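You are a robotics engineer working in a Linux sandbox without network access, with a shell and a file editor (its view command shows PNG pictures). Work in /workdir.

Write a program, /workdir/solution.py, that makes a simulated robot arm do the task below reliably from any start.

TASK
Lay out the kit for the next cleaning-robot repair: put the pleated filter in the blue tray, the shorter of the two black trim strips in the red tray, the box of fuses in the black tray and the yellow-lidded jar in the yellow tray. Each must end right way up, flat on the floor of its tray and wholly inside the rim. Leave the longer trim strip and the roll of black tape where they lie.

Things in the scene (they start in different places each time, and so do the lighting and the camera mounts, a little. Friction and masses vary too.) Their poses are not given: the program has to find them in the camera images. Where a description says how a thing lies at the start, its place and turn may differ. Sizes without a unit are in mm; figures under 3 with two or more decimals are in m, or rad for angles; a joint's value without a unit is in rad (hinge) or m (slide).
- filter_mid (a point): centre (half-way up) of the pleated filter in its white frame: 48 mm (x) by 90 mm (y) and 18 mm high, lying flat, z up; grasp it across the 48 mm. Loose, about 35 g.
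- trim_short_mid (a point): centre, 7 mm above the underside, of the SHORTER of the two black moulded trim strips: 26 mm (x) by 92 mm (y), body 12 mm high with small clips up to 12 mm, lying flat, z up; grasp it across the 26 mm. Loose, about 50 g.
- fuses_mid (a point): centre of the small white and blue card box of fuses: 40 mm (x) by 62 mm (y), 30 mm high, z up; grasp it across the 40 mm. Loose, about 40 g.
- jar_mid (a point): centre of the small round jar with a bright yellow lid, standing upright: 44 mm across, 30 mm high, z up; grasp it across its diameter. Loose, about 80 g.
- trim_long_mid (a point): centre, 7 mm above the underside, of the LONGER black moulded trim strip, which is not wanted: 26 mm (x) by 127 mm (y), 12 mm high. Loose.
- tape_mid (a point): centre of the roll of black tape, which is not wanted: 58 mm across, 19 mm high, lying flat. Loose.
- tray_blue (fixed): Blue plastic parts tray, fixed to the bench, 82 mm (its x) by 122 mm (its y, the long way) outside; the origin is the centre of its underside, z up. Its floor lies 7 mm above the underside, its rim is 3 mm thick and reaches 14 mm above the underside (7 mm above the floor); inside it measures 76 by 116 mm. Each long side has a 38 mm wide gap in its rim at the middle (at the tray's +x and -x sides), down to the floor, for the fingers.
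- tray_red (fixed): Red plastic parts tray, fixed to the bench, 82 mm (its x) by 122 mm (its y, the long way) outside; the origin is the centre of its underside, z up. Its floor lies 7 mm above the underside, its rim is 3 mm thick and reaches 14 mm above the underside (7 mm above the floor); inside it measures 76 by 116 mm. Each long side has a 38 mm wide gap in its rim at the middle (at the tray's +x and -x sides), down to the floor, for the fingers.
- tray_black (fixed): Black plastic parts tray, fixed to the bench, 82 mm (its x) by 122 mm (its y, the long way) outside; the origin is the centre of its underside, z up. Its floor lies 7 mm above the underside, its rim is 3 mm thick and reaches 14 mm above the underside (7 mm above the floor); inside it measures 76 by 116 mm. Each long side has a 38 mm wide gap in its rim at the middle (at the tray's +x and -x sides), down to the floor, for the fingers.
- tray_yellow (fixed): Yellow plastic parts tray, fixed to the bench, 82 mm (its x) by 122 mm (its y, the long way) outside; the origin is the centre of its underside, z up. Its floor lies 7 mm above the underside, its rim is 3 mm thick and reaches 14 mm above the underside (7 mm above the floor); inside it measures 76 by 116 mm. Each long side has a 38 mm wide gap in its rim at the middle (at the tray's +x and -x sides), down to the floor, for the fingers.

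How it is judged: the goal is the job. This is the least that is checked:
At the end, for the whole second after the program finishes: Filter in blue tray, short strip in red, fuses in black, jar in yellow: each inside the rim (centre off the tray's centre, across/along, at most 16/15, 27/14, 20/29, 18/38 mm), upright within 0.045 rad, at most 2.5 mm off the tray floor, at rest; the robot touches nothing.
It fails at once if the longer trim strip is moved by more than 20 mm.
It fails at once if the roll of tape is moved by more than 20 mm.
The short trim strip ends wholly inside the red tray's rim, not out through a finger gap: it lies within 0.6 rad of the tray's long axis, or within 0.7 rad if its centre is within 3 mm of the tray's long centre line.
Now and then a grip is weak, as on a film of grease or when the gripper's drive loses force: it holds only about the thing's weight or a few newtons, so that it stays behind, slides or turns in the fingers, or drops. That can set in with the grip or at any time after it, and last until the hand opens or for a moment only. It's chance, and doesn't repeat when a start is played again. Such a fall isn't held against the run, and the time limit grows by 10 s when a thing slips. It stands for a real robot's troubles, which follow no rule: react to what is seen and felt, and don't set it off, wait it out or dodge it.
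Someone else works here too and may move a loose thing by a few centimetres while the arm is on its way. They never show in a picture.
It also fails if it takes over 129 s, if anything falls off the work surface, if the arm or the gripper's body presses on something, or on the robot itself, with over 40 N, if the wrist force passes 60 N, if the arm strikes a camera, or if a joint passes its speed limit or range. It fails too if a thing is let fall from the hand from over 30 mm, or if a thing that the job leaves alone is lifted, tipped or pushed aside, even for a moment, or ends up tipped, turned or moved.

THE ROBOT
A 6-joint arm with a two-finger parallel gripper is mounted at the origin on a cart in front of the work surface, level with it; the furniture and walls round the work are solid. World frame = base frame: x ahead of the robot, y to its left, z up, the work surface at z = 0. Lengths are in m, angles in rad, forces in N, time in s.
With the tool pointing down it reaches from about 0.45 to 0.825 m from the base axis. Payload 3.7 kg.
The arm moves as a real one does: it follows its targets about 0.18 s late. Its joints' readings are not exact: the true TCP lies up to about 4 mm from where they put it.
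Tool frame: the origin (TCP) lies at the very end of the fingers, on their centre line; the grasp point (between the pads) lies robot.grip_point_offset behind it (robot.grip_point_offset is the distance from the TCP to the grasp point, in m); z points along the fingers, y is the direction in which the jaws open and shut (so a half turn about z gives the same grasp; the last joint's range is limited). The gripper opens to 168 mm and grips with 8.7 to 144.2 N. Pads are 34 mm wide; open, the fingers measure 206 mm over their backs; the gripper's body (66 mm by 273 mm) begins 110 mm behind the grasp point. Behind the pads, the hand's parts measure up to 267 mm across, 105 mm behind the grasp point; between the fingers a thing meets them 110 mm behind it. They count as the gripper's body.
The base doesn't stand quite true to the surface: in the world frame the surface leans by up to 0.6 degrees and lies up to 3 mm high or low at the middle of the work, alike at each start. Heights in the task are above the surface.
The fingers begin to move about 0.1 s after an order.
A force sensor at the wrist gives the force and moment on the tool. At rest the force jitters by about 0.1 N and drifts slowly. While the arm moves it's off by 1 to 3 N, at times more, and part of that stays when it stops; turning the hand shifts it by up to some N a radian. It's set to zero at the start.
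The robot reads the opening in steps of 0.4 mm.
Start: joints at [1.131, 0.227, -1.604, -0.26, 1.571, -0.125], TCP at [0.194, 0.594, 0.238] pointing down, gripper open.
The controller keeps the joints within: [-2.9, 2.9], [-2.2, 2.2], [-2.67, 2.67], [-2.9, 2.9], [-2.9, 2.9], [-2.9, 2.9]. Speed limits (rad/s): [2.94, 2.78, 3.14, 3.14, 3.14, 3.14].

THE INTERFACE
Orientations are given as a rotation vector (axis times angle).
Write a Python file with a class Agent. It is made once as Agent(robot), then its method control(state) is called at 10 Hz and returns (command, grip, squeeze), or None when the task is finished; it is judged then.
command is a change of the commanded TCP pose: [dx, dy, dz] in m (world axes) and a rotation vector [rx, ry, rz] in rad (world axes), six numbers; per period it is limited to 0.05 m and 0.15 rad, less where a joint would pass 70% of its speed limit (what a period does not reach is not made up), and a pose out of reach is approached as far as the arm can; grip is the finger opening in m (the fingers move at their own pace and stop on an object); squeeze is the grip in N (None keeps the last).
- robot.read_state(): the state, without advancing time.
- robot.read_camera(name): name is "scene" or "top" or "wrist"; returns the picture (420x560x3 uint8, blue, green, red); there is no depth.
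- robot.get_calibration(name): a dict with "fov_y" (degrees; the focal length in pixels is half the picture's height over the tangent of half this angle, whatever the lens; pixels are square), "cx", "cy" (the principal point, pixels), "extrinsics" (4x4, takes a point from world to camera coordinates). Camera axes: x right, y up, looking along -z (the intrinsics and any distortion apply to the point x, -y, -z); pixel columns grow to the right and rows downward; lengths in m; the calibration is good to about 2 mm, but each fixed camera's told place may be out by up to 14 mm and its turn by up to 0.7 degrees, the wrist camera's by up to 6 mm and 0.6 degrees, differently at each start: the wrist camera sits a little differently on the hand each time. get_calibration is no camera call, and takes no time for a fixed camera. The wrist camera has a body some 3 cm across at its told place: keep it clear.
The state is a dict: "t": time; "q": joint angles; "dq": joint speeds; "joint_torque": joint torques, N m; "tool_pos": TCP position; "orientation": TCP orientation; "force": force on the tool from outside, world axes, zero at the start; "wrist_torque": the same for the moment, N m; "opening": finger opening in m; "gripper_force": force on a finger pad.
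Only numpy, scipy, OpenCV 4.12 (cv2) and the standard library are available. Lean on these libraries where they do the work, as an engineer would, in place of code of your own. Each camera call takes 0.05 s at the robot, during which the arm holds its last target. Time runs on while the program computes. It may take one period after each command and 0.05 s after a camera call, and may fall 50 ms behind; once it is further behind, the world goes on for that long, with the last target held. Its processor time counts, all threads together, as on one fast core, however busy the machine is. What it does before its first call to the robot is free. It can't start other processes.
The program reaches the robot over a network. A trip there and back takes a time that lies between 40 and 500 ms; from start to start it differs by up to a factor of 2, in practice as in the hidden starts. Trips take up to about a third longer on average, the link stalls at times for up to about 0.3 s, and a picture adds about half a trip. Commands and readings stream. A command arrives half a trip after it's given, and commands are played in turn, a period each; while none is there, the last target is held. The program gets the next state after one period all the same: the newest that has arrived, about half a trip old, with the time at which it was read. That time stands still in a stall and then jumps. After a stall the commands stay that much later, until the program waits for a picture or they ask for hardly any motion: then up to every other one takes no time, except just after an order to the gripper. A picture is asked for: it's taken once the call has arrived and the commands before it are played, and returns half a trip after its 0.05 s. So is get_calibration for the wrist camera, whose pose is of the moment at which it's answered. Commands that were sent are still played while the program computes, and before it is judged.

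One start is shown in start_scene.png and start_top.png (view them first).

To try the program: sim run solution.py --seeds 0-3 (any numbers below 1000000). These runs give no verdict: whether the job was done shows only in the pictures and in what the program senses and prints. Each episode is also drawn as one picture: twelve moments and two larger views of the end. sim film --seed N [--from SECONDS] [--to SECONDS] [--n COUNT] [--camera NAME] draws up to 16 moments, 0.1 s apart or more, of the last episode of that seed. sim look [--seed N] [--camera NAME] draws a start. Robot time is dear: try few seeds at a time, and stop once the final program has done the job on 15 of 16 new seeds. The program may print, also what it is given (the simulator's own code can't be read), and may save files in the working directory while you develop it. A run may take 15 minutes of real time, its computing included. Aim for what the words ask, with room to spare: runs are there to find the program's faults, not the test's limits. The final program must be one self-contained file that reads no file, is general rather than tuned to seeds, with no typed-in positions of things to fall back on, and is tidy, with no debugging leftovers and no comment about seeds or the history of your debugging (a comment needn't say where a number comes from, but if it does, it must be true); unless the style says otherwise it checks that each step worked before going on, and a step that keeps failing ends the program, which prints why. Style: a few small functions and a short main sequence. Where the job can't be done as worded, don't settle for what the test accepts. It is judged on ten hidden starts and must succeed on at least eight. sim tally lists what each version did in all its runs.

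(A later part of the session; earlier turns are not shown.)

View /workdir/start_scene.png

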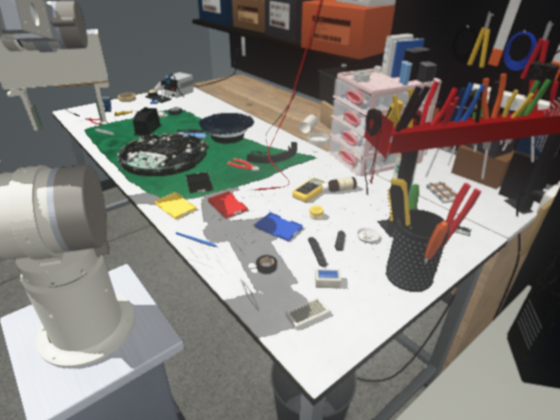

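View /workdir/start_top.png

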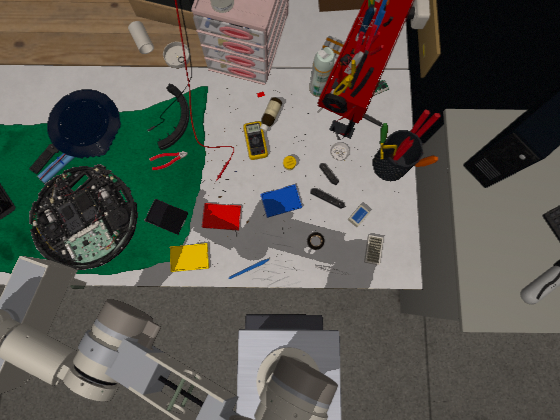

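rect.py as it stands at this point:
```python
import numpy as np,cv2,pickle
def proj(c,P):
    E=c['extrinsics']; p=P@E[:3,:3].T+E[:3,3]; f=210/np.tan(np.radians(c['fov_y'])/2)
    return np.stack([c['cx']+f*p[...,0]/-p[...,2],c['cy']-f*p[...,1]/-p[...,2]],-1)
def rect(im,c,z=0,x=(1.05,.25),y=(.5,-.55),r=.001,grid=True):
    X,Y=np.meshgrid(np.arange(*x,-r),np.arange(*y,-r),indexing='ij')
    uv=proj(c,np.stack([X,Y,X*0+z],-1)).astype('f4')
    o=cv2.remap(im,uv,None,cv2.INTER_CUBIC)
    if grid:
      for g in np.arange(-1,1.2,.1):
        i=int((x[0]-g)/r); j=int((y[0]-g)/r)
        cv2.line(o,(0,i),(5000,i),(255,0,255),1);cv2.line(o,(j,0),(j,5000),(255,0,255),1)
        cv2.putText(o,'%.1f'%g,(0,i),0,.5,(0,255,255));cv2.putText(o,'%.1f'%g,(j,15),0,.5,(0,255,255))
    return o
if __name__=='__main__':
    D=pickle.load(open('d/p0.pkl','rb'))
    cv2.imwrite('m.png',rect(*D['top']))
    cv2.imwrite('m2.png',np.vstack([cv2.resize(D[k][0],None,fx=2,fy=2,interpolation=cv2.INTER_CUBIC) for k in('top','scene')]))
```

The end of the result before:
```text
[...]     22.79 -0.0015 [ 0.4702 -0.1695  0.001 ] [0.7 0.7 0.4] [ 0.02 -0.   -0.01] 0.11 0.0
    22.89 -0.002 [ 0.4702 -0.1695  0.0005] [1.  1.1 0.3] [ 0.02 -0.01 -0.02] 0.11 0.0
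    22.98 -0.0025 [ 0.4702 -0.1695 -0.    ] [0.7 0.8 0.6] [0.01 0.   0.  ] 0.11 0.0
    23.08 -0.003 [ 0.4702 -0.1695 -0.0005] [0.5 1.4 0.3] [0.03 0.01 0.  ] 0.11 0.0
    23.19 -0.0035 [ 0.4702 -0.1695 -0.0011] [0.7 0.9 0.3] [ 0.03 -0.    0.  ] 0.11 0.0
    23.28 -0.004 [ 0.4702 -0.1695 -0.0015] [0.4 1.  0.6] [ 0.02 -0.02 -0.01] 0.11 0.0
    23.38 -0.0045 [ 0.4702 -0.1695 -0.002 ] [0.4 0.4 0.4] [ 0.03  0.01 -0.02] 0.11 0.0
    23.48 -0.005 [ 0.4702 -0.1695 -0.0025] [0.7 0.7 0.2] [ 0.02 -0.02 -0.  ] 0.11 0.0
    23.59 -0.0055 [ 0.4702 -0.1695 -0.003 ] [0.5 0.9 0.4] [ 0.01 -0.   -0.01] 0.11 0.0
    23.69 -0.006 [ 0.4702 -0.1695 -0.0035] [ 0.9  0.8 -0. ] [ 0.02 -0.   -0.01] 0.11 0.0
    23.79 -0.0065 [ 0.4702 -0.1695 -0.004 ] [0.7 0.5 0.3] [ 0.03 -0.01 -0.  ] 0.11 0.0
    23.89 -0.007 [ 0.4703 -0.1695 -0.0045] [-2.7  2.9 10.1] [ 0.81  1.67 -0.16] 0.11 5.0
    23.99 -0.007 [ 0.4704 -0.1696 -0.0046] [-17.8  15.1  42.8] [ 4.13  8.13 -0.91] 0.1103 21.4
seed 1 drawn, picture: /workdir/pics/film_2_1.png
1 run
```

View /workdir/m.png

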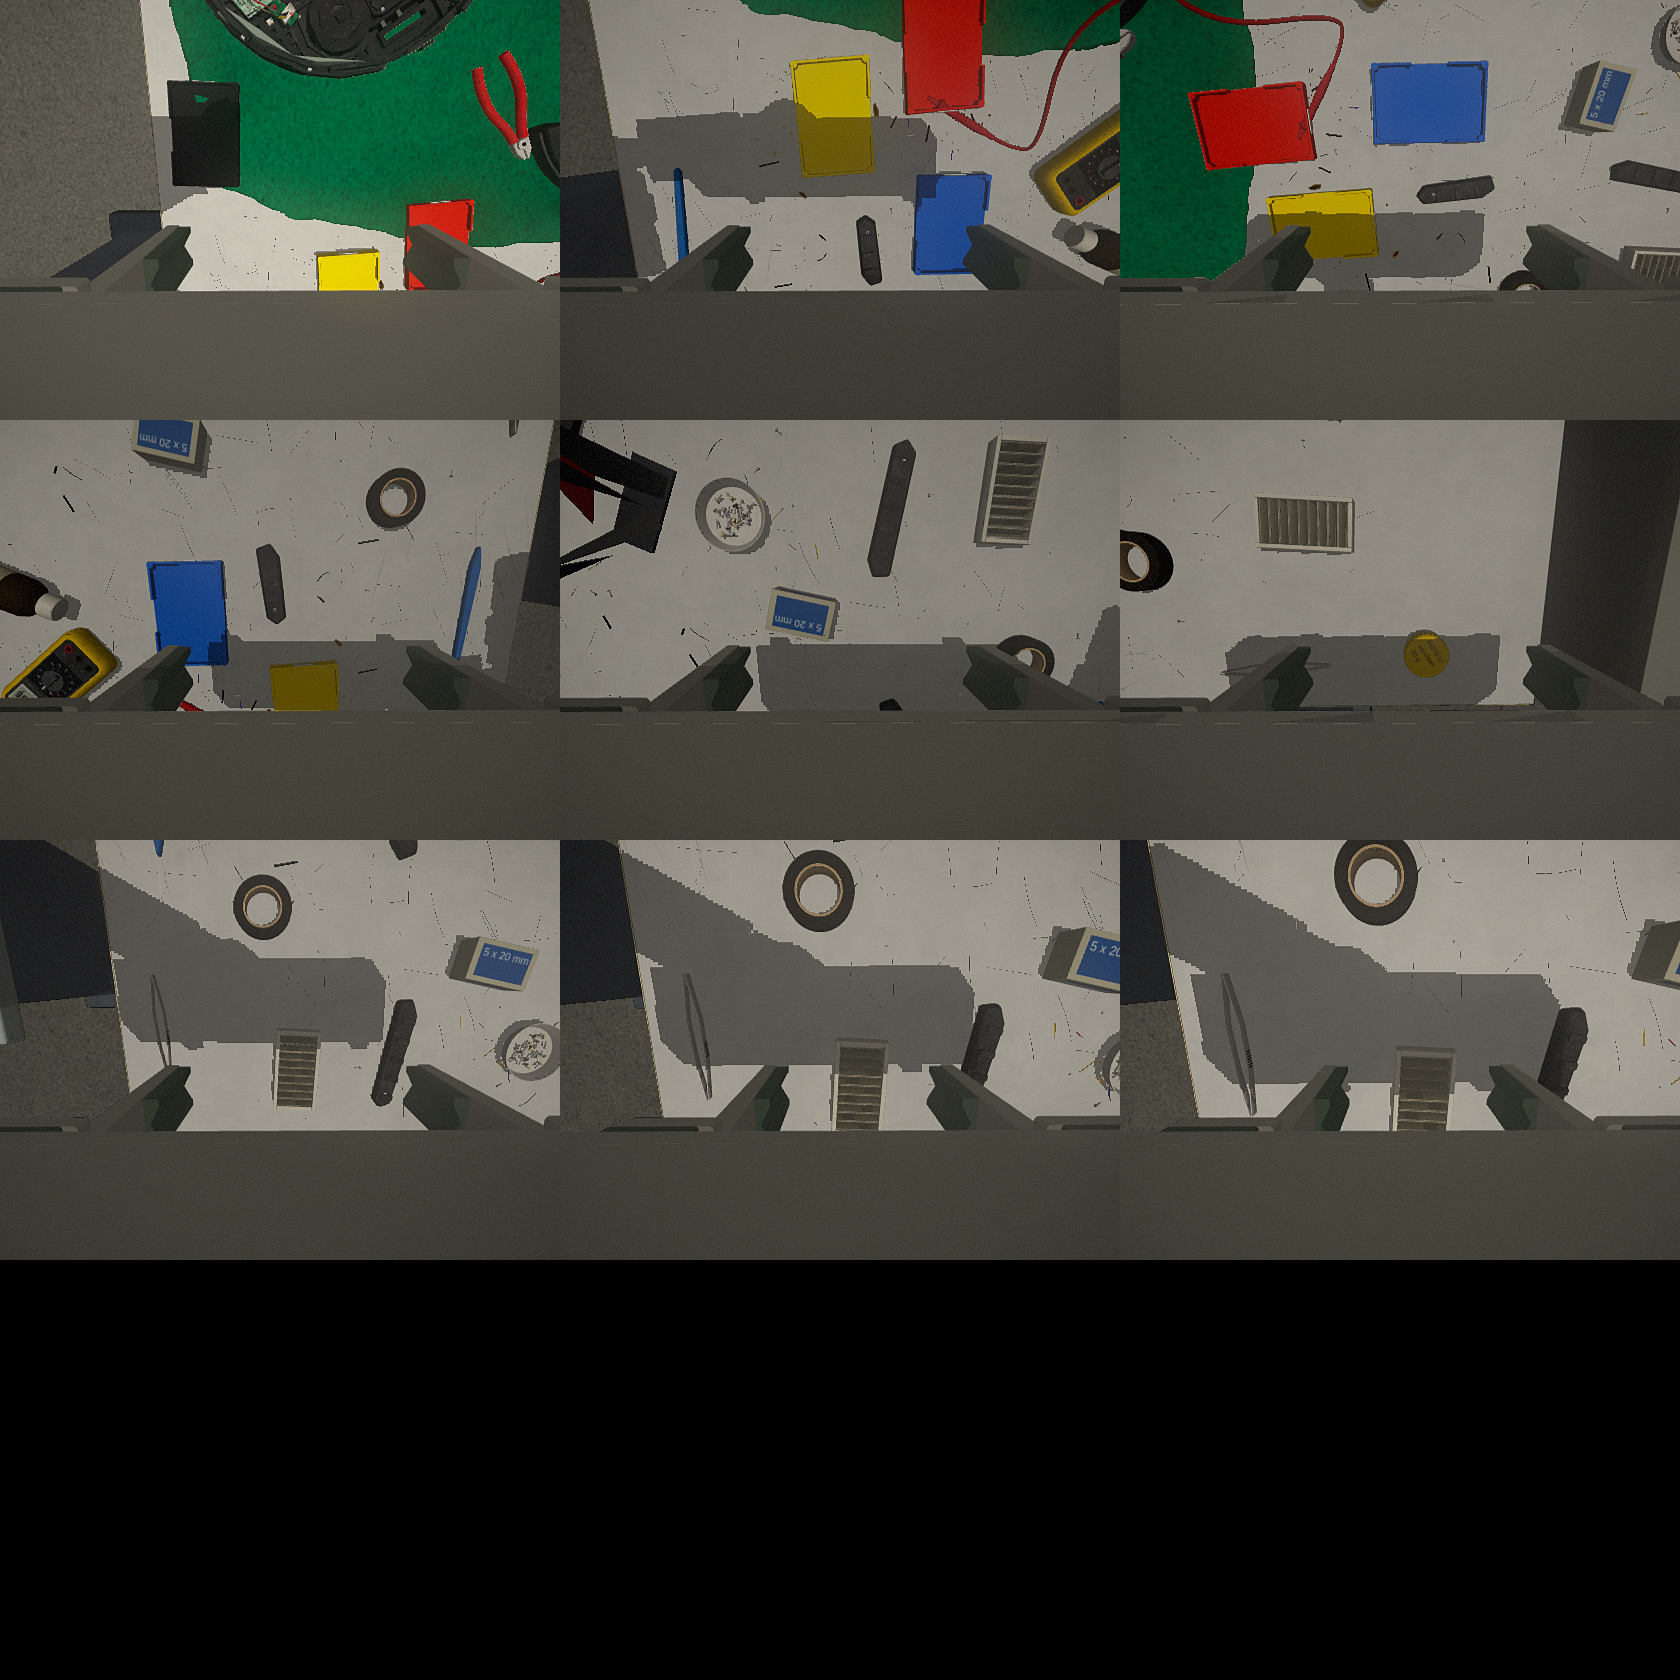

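```bash
cd /workdir; python3 -c "
import pickle,cv2,numpy as np
D=[d[0] for d in pickle.load(open('d/p1.pkl','rb'))]
g=lambda i:(255*(i/255)**.7).astype('u1')
cv2.imwrite('m.png',np.vstack([cv2.resize(g(D[i][195:310,70:500]),None,fx=4,fy=4,interpolation=cv2.INTER_NEAREST) for i in (0,4,6,8)]))"
```

View /workdir/m.png

View /workdir/pics/film_2_1.png

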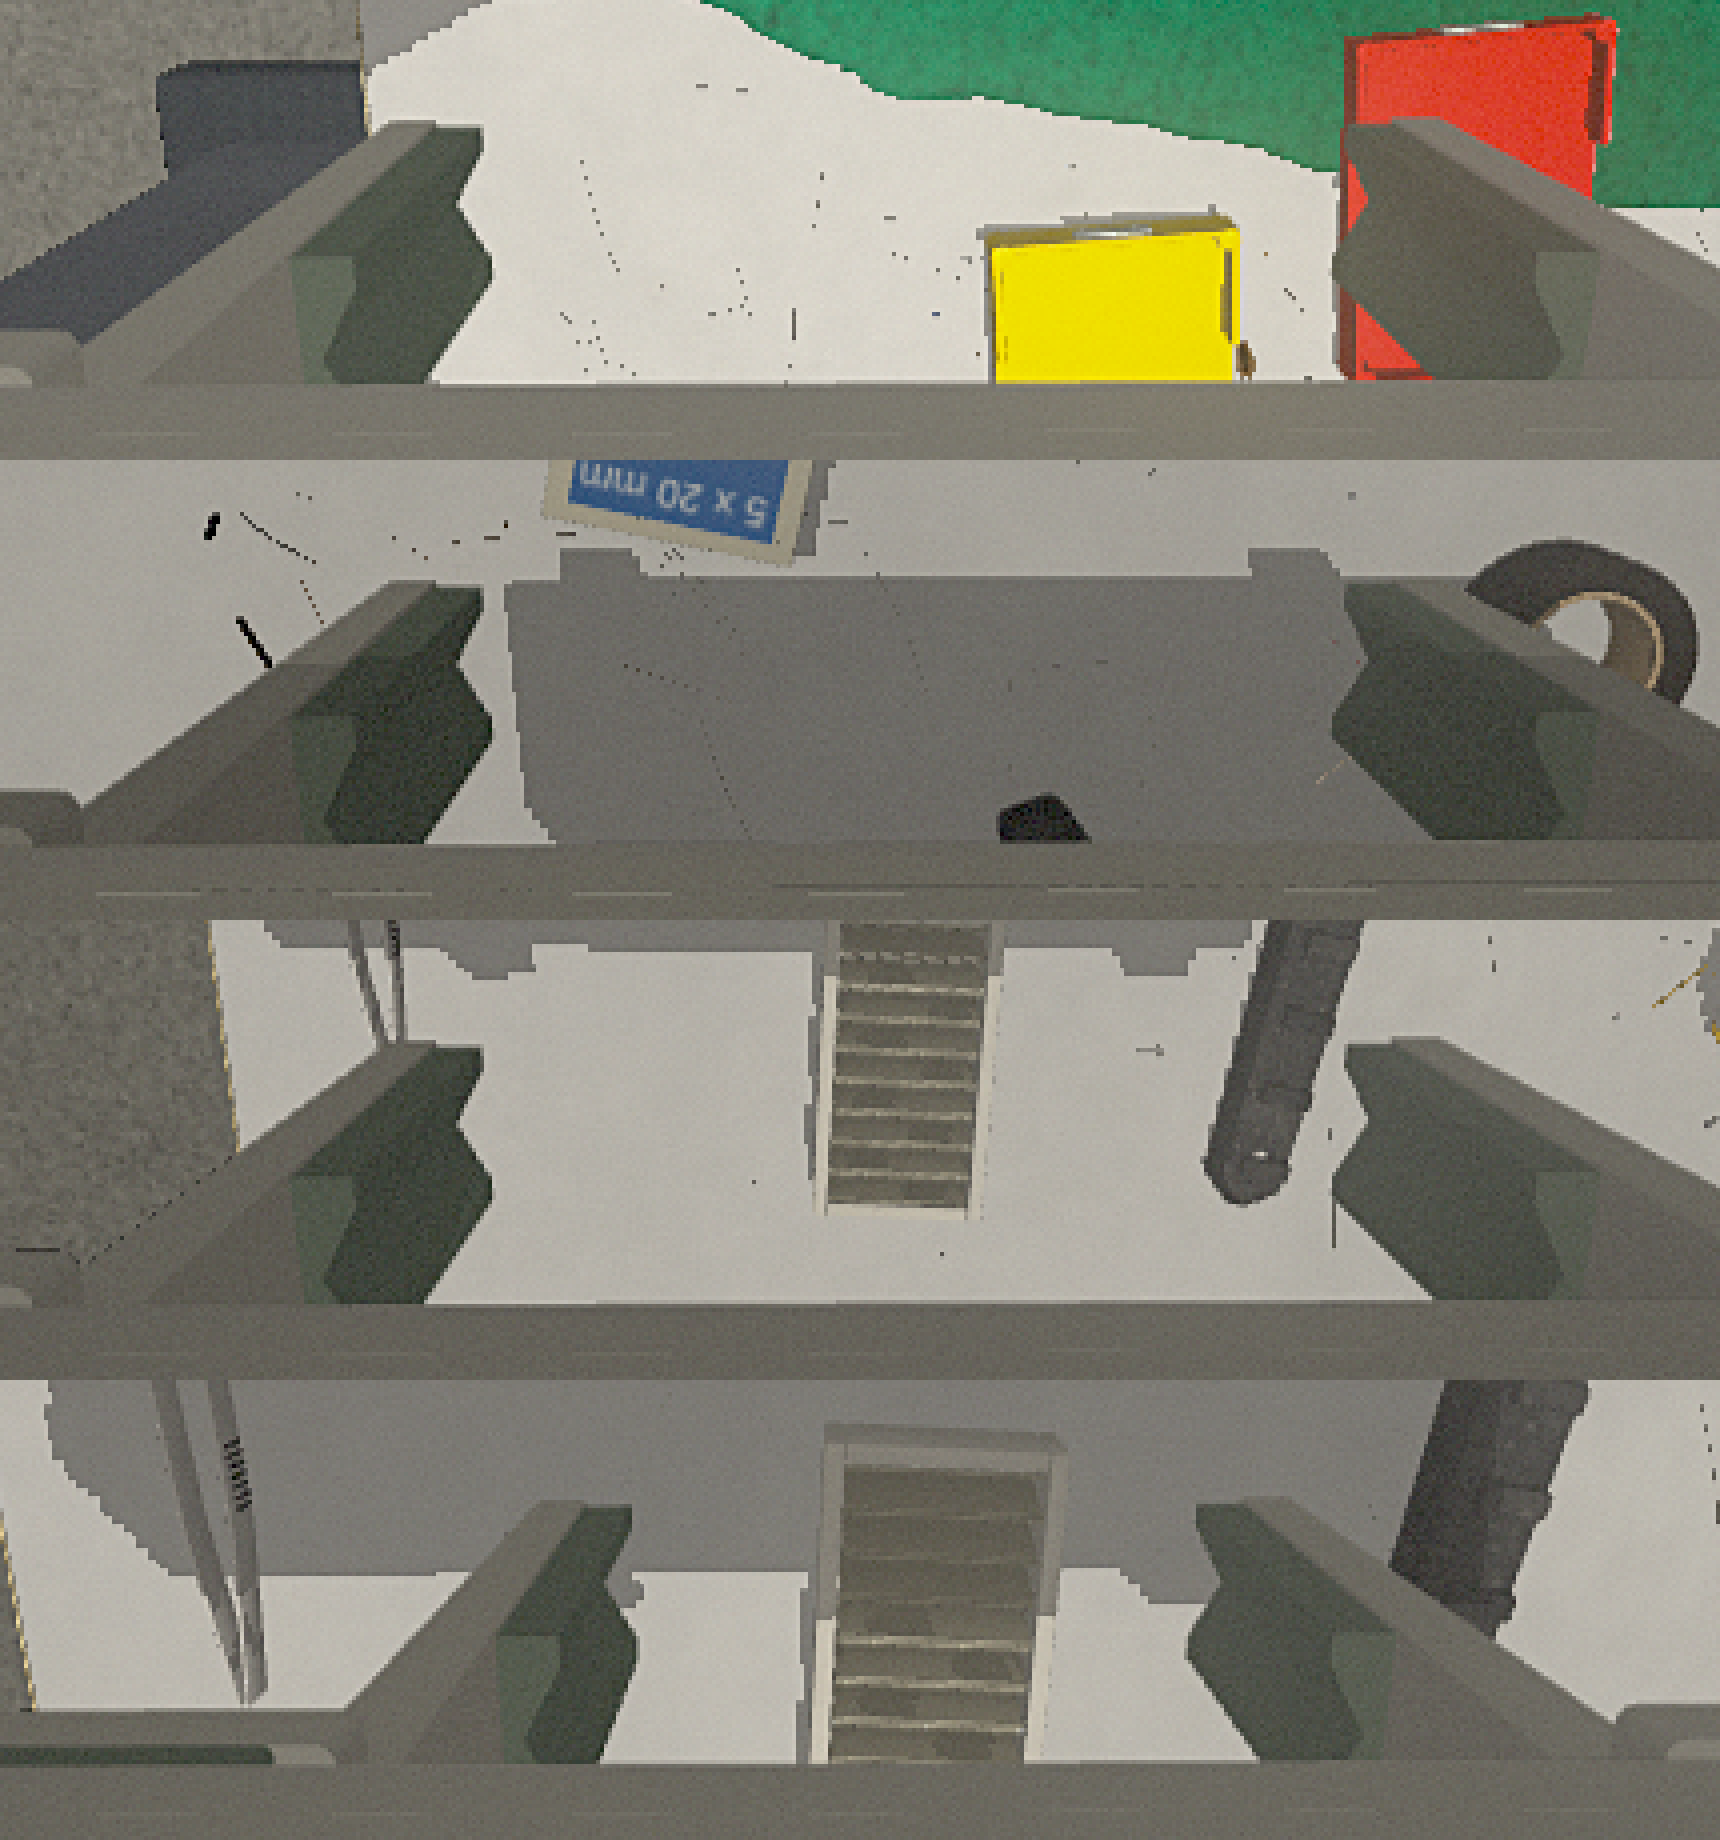

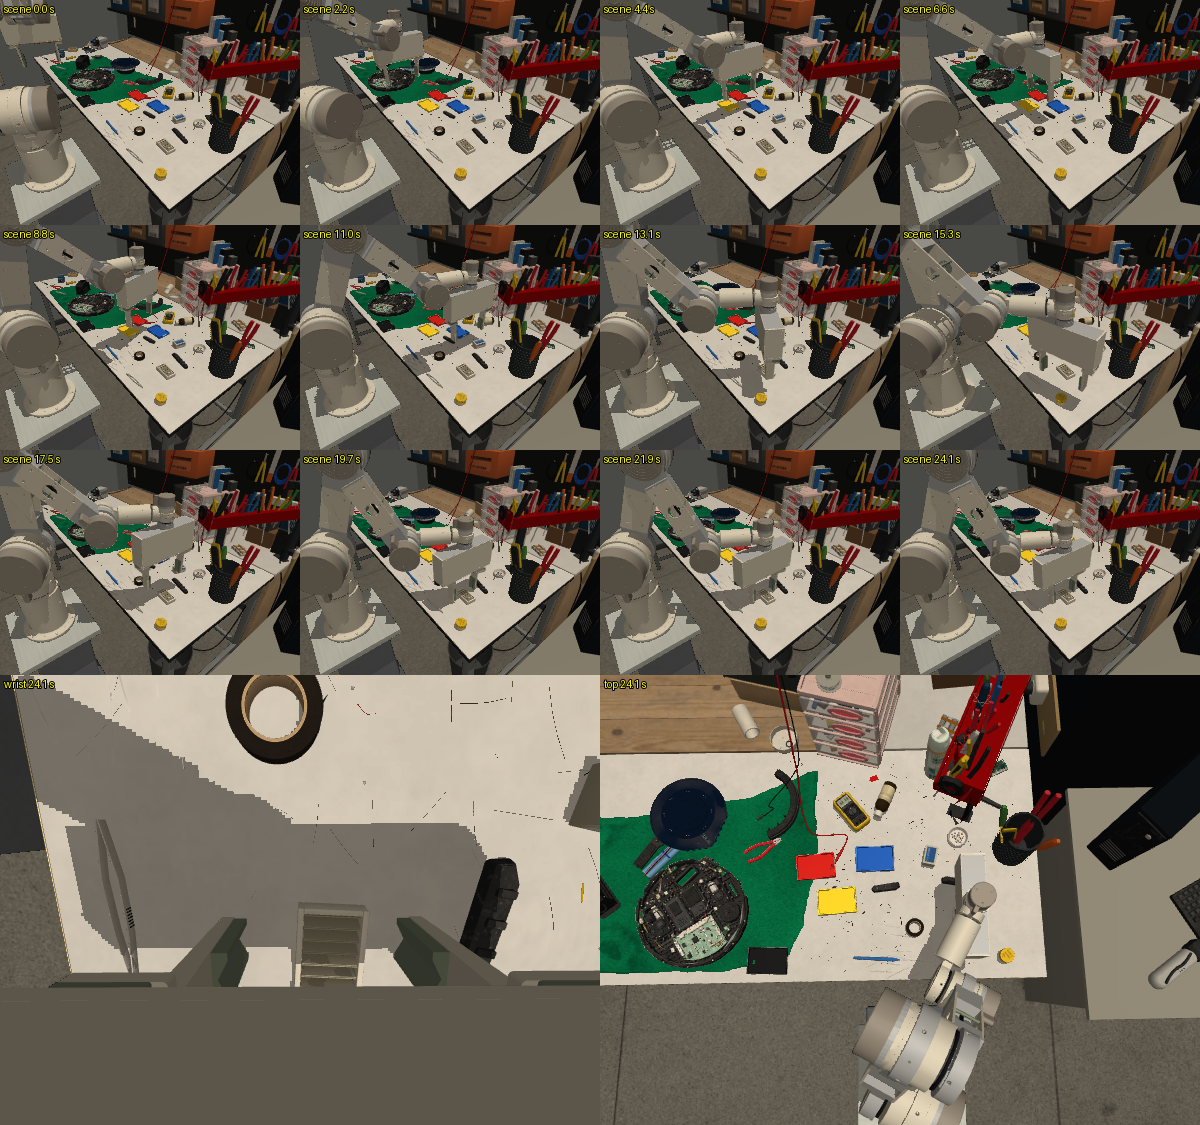

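```bash
cd /workdir; cat > cal.py <<'E'
from rect import *
from scipy.optimize import least_squares
from scipy.spatial.transform import Rotation as R
np.set_printoptions(precision=4,suppress=True,linewidth=200)
D=pickle.load(open('d/p1.pkl','rb'))
def T(st):
    T=np.eye(4);T[:3,:3]=R.from_rotvec(st['orientation']).as_matrix();T[:3,3]=st['tool_pos'];return T
im,c,st=D[0]; E0=c['extrinsics']@T(st)
def cam(p):
    M=np.eye(4);M[:3,:3]=R.from_rotvec(p[3:6]).as_matrix();M[:3,3]=p[:3]; return dict(c,extrinsics=M@E0)
def back(c,uv,z):
    C=np.linalg.inv(c['extrinsics']);f=210/np.tan(np.radians(c['fov_y'])/2); uv=np.atleast_2d(uv)
    d=np.c_[(uv[:,0]-c['cx'])/f,-(uv[:,1]-c['cy'])/f,-np.ones(len(uv))]@C[:3,:3].T
    return C[:3,3]+d*((z-C[2,3])/d[:,2])[:,None]
if __name__=='__main__':
  z=lambda p:np.array(p)/4+[69.5,194.5]
  L=z([(390,121),(435,121),(435,126),(483,127),(482,150),(458,203),(492,256),(491,280)]);Rr=z([(1440,117),(1393,118),(1393,124),(1346,124),(1344,148),(1367,200),(1333,254),(1332,277)])
  print(back(cam(np.zeros(6)),L,0)*1000,back(cam(np.zeros(6)),Rr,0)*1000, back(cam(np.zeros(6)),z([(500,383),(1300,380)]),-.1215))
  # BA
  sift=cv2.SIFT_create(contrastThreshold=.01); m=np.zeros((420,560),'u1');m[:220]=1;m[:285,240:360]=1
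  K=[sift.detectAndCompute(d[0],m) for d in D]; M=[]
  W=lambda p,i:dict(cam(p),extrinsics=cam(p)['extrinsics']@np.linalg.inv(T(D[i][2])))
  for i in range(9):
    for j in range(i):
      ms=[a for a,b in cv2.BFMatcher().knnMatch(K[i][1],K[j][1],2) if a.distance<.85*b.distance]
      a=np.array([K[i][0][x.queryIdx].pt for x in ms])-.25;b=np.array([K[j][0][x.trainIdx].pt for x in ms])-.25
      k=np.linalg.norm(back(W(np.zeros(6),i),a,0)-back(W(np.zeros(6),j),b,0),axis=1)<.02
      if k.sum()>5: M.append((i,j,a[k],b[k]))
  print([(m[0],m[1],len(m[2])) for m in M])
  for kk in (0,1):
    und=lambda a,k:(a-[c['cx'],c['cy']])*(1+k*(((a-[c['cx'],c['cy']])/294)**2).sum(1))[:,None]+[c['cx'],c['cy']]
    def bp(p,i,a):
      a=und(a,p[9]*kk);P=back(W(p,i),a,p[6]);return back(W(p,i),a,p[6]+(P[:,:2]-[.47,-.17])@p[7:9])[:,:2]
    r=least_squares(lambda p:np.concatenate([(bp(p,i,a)-bp(p,j,b)).ravel()*1000 for i,j,a,b in M]+[[p[2]*1e4]]),np.zeros(10),loss='cauchy',f_scale=.5,x_scale=.01)
    print(r.x,np.median(abs(r.fun)))
    print(back(cam(r.x),und(L,r.x[9]*kk),0)*1000,back(cam(r.x),und(Rr,r.x[9]*kk),0)*1000)
E
python3 cal.py
```

```bash
cd /workdir; for s in $(seq 7 30); do sim look --seed $s --camera top >/dev/null; done; ls pics; python3 -c "
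import cv2,numpy as np
c=[cv2.imread(f'pics/look_{i}.png')[70:310,120:460] for i in range(8,32)]
cv2.imwrite('m.png',cv2.resize(np.vstack([np.hstack(c[i:i+4]) for i in range(0,24,4)]),None,fx=1.3,fy=1.3))"
```

View /workdir/m.png

```text
[[  13.7015 -105.5844    0.    ]
 [  13.7011  -96.8603    0.    ]
 [  12.6888  -96.9413    0.    ]
 [  12.4856  -87.6398    0.    ]
 [   7.7991  -88.1644    0.    ]
 [  -3.1755  -93.6731    0.    ]
 [ -14.4025  -87.7349    0.    ]
 [ -19.5713  -88.2896    0.    ]] [[ 14.501   97.9244   0.    ]
 [ 14.2994  88.839    0.    ]
 [ 13.0856  88.9763   0.    ]
 [ 13.086   79.8548   0.    ]
 [  8.1999  79.9708   0.    ]
 [ -2.5588  85.6171   0.    ]
 [-13.9868  80.0653   0.    ]
 [-18.9359  80.3644   0.    ]] [[ 0.0256 -0.0501 -0.1215]
 [ 0.0259  0.0227 -0.1215]]
[(2, 0, 22), (2, 1, 7), (3, 1, 6), (3, 2, 19), (4, 3, 8), (6, 3, 9), (6, 4, 11), (6, 5, 7), (7, 3, 6), (7, 6, 34), (8, 6, 18), (8, 7, 38)]
[ 0.0003 -0.0037  0.      0.0053  0.0089  0.0085  0.018   0.0318 -0.0342  0.    ] 1.2633511367948214
[[  17.1271 -103.3722    0.    ]
 [  17.0454  -94.7384    0.    ]
 [  16.0385  -94.8266    0.    ]
 [  15.749   -85.6148    0.    ]
 [  11.0865  -86.1709    0.    ]
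 [   0.2085  -91.715     0.    ]
 [ -11.0433  -85.9167    0.    ]
 [ -16.1918  -86.5068    0.    ]] [[ 16.0152  99.9618   0.    ]
 [ 15.8986  90.797    0.    ]
 [ 14.6781  90.9311   0.    ]
 [ 14.7654  81.7385   0.    ]
 [  9.8579  81.8371   0.    ]
 [ -1.008   87.4883   0.    ]
 [-12.4369  81.8491   0.    ]
 [-17.4164  82.1322   0.    ]]
[-0.005  -0.0066  0.      0.0102 -0.0041  0.0084  0.0166  0.0212 -0.0363 -0.023 ] 1.0800130956493126
[[  18.9097 -100.9349    0.    ]
 [  18.8278  -92.3147    0.    ]
 [  17.8196  -92.4069    0.    ]
 [  17.5304  -83.2026    0.    ]
 [  12.8617  -83.7761    0.    ]
 [   1.9692  -89.3544    0.    ]
 [  -9.2946  -83.5892    0.    ]
 [ -14.4469  -84.191     0.    ]] [[ 18.0246 100.5978   0.    ]
 [ 17.8891  91.7266   0.    ]
 [ 16.6836  91.8551   0.    ]
 [ 16.7485  82.9238   0.    ]
 [ 11.8937  83.0115   0.    ]
 [  1.1698  88.4826   0.    ]
 [-10.1605  82.9621   0.    ]
 [-15.0823  83.2188   0.    ]]
```

```text
film_2_1.png
look_1.png
look_10.png
look_11.png
look_12.png
look_13.png
look_14.png
look_15.png
look_16.png
look_17.png
look_18.png
look_19.png
look_2.png
look_20.png
look_21.png
look_22.png
look_23.png
look_24.png
look_25.png
look_26.png
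look_27.png
look_28.png
look_29.png
look_3.png
look_30.png
look_31.png
look_4.png
look_5.png
look_6.png
look_7.png
look_8.png
look_9.png
```

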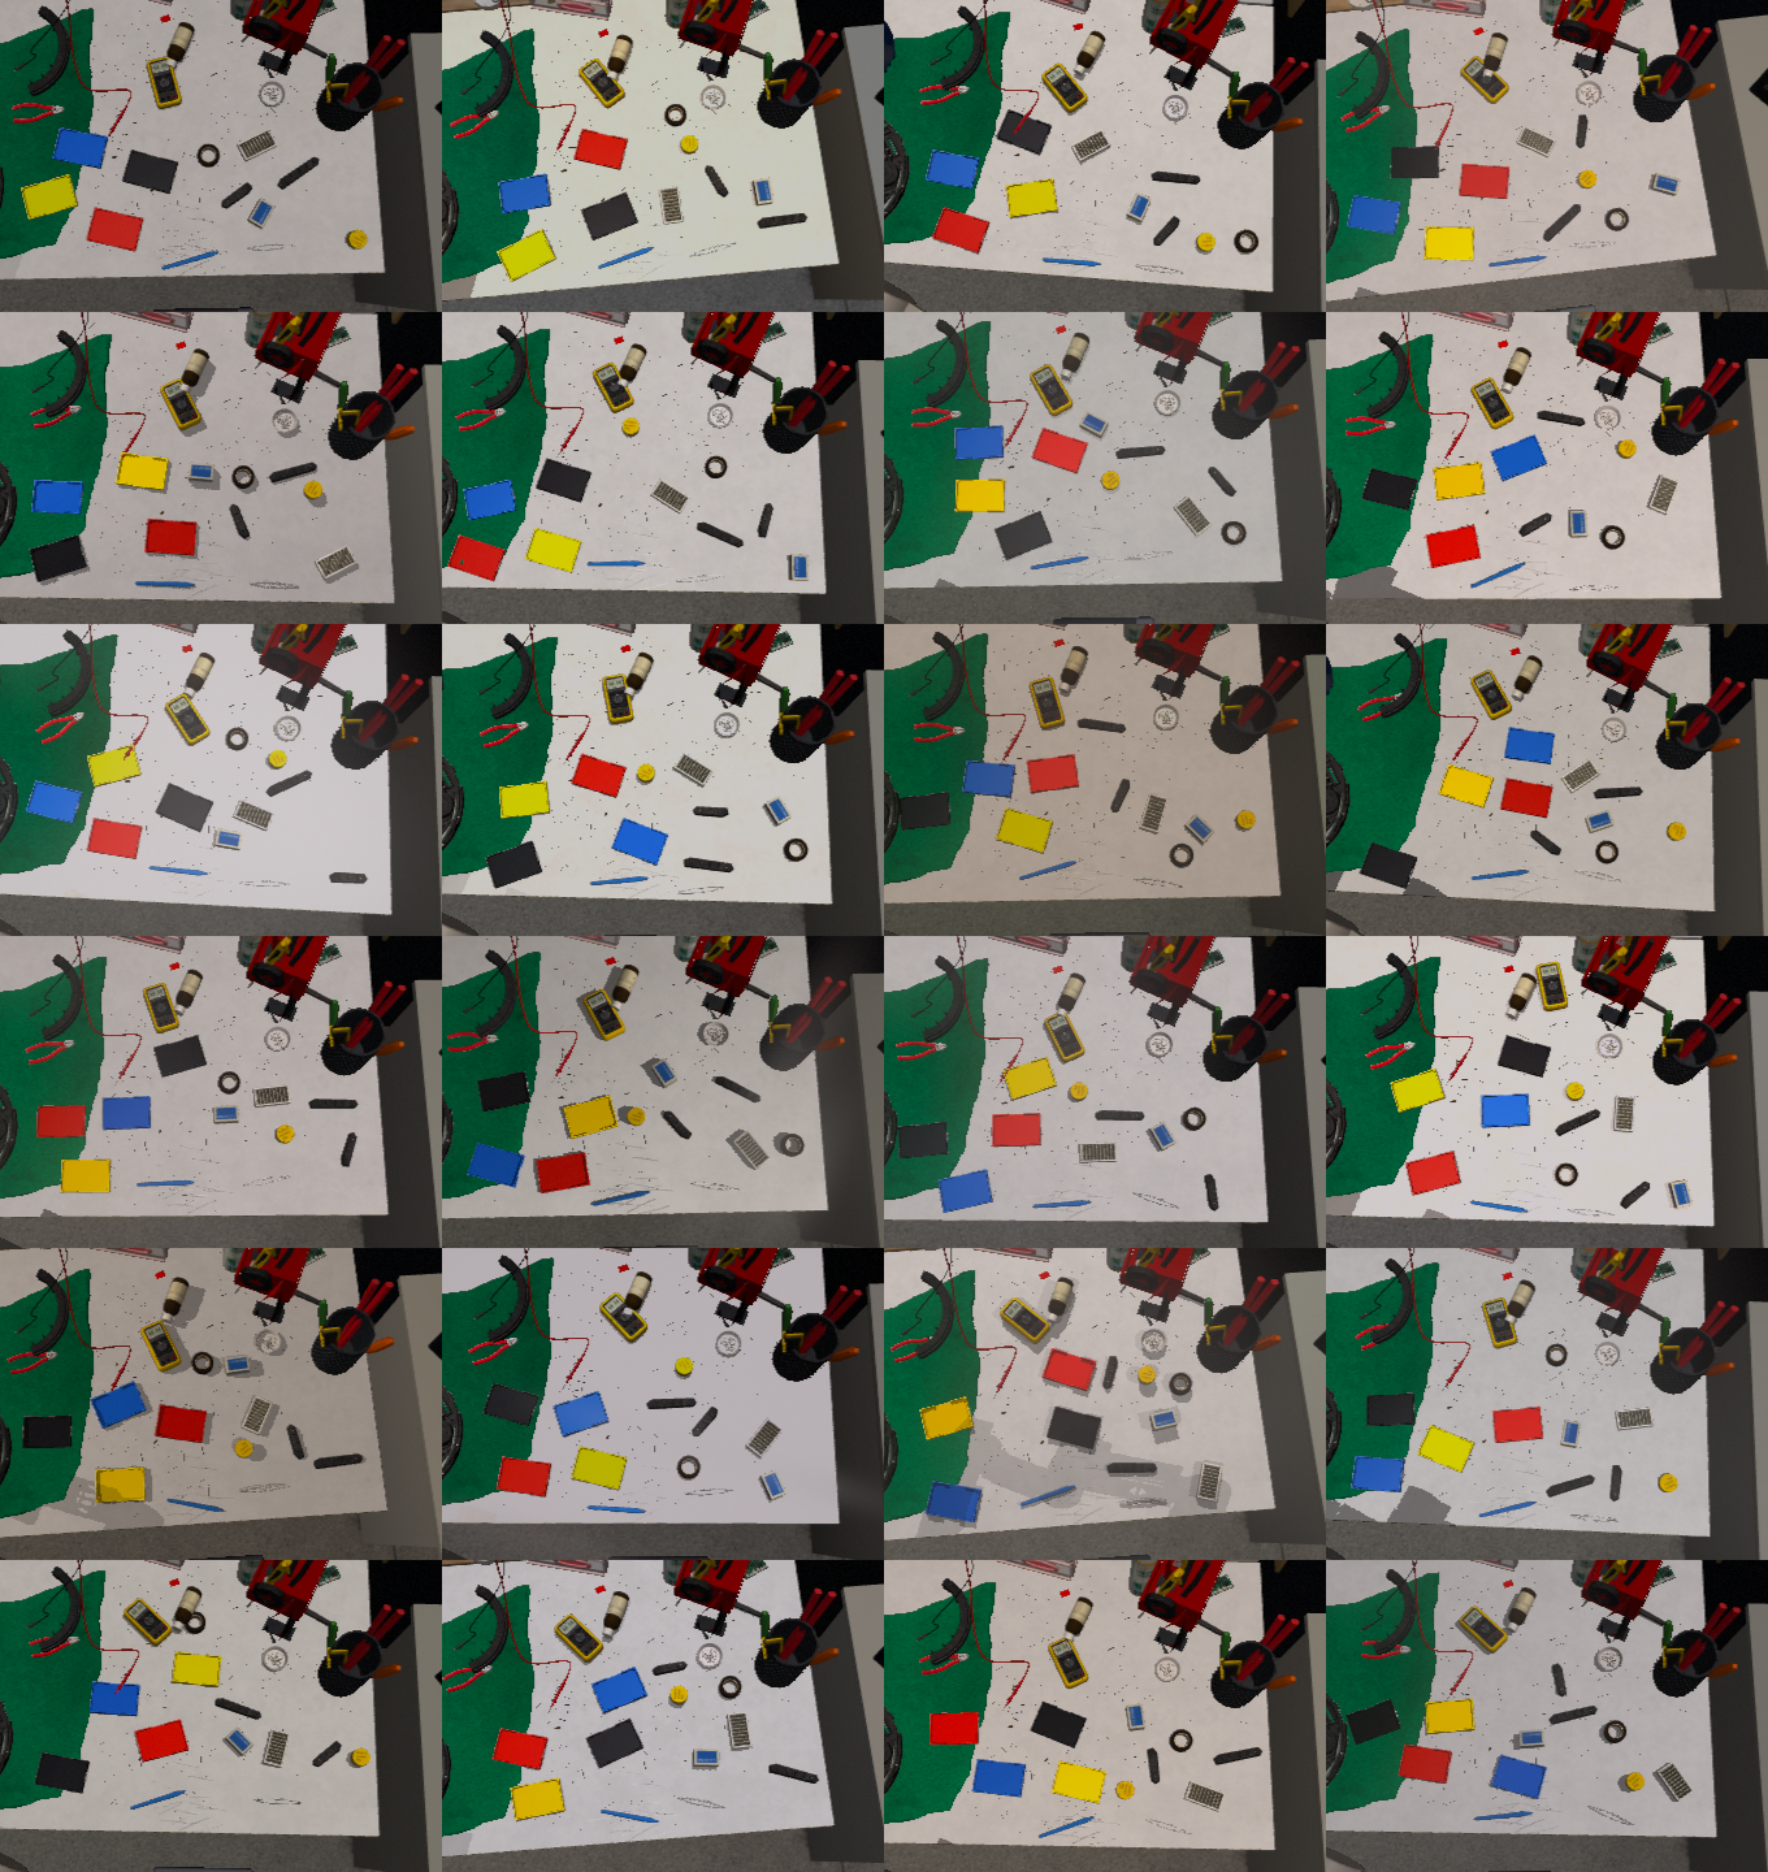

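```bash
cd /workdir; cat > close.py <<'E'
from cal import *
rows=[]
for i,uv,z in [(3,(270,163),.01),(1,(308,250),.01),(4,(332,88),.01),(4,(242,193),.03),(6,(505,122),.03),(5,(306,233),.03),(5,(184,103),.018),(6,(296,228),.018),(3,(188,190),.014),(6,(262,66),.019)]:
    im,c,st=D[i];P=back(c,uv,z)[0]
    o=rect(im,c,z,(P[0]+.07,P[0]-.0699),(P[1]+.07,P[1]-.0699),.0004,False)
    print(i,P,o[165:185,165:185].mean((0,1)),o[:20,:20].mean((0,1)))
    f=cv2.GaussianBlur(o.astype('f4'),(0,0),2)+8; w=np.clip(np.log(f[...,2]/f[...,0])*800+50,0,255).astype('u1')
    rows.append(np.vstack([cv2.convertScaleAbs(o,alpha=1.5),cv2.cvtColor(w,8)]))
cv2.imwrite('m.png',np.vstack([np.hstack(rows[:5]),np.hstack(rows[5:])]))
E
python3 close.py
```

View /workdir/m.png

```text
3 [0.5784 0.0685 0.01  ] [46.2375 48.9725 50.8675] [112.515   53.4325  14.4425]
1 [0.5668 0.0697 0.01  ] [41.88 44.38 45.58] [94.4075 53.74   33.1775]
4 [ 0.5898 -0.1731  0.01  ] [41.455  44.2525 45.695 ] [123.9725 132.78   136.3225]
4 [ 0.6732 -0.0784  0.03  ] [90.7125 56.49   33.95  ] [25.455  31.33   28.0775]
6 [ 0.6657 -0.0759  0.03  ] [107.58   77.905  60.275] [0. 0. 0.]
5 [ 0.3504 -0.297   0.03  ] [19.5725 62.9375 77.79  ] [129.2625 139.045  142.775 ]
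5 [ 0.4702 -0.1848  0.018 ] [56.5525 68.6425 72.735 ] [119.4775 128.415  132.18  ]
6 [ 0.4702 -0.1845  0.018 ] [60.6225 73.6075 77.7225] [80.7475 86.125  88.91  ]
3 [0.6705 0.0982 0.014 ] [129.5475  62.18    17.4075] [110.6025 119.945  123.385 ]
6 [ 0.4358 -0.0247  0.019 ] [141.47   151.72   156.4825] [0. 0. 0.]
```

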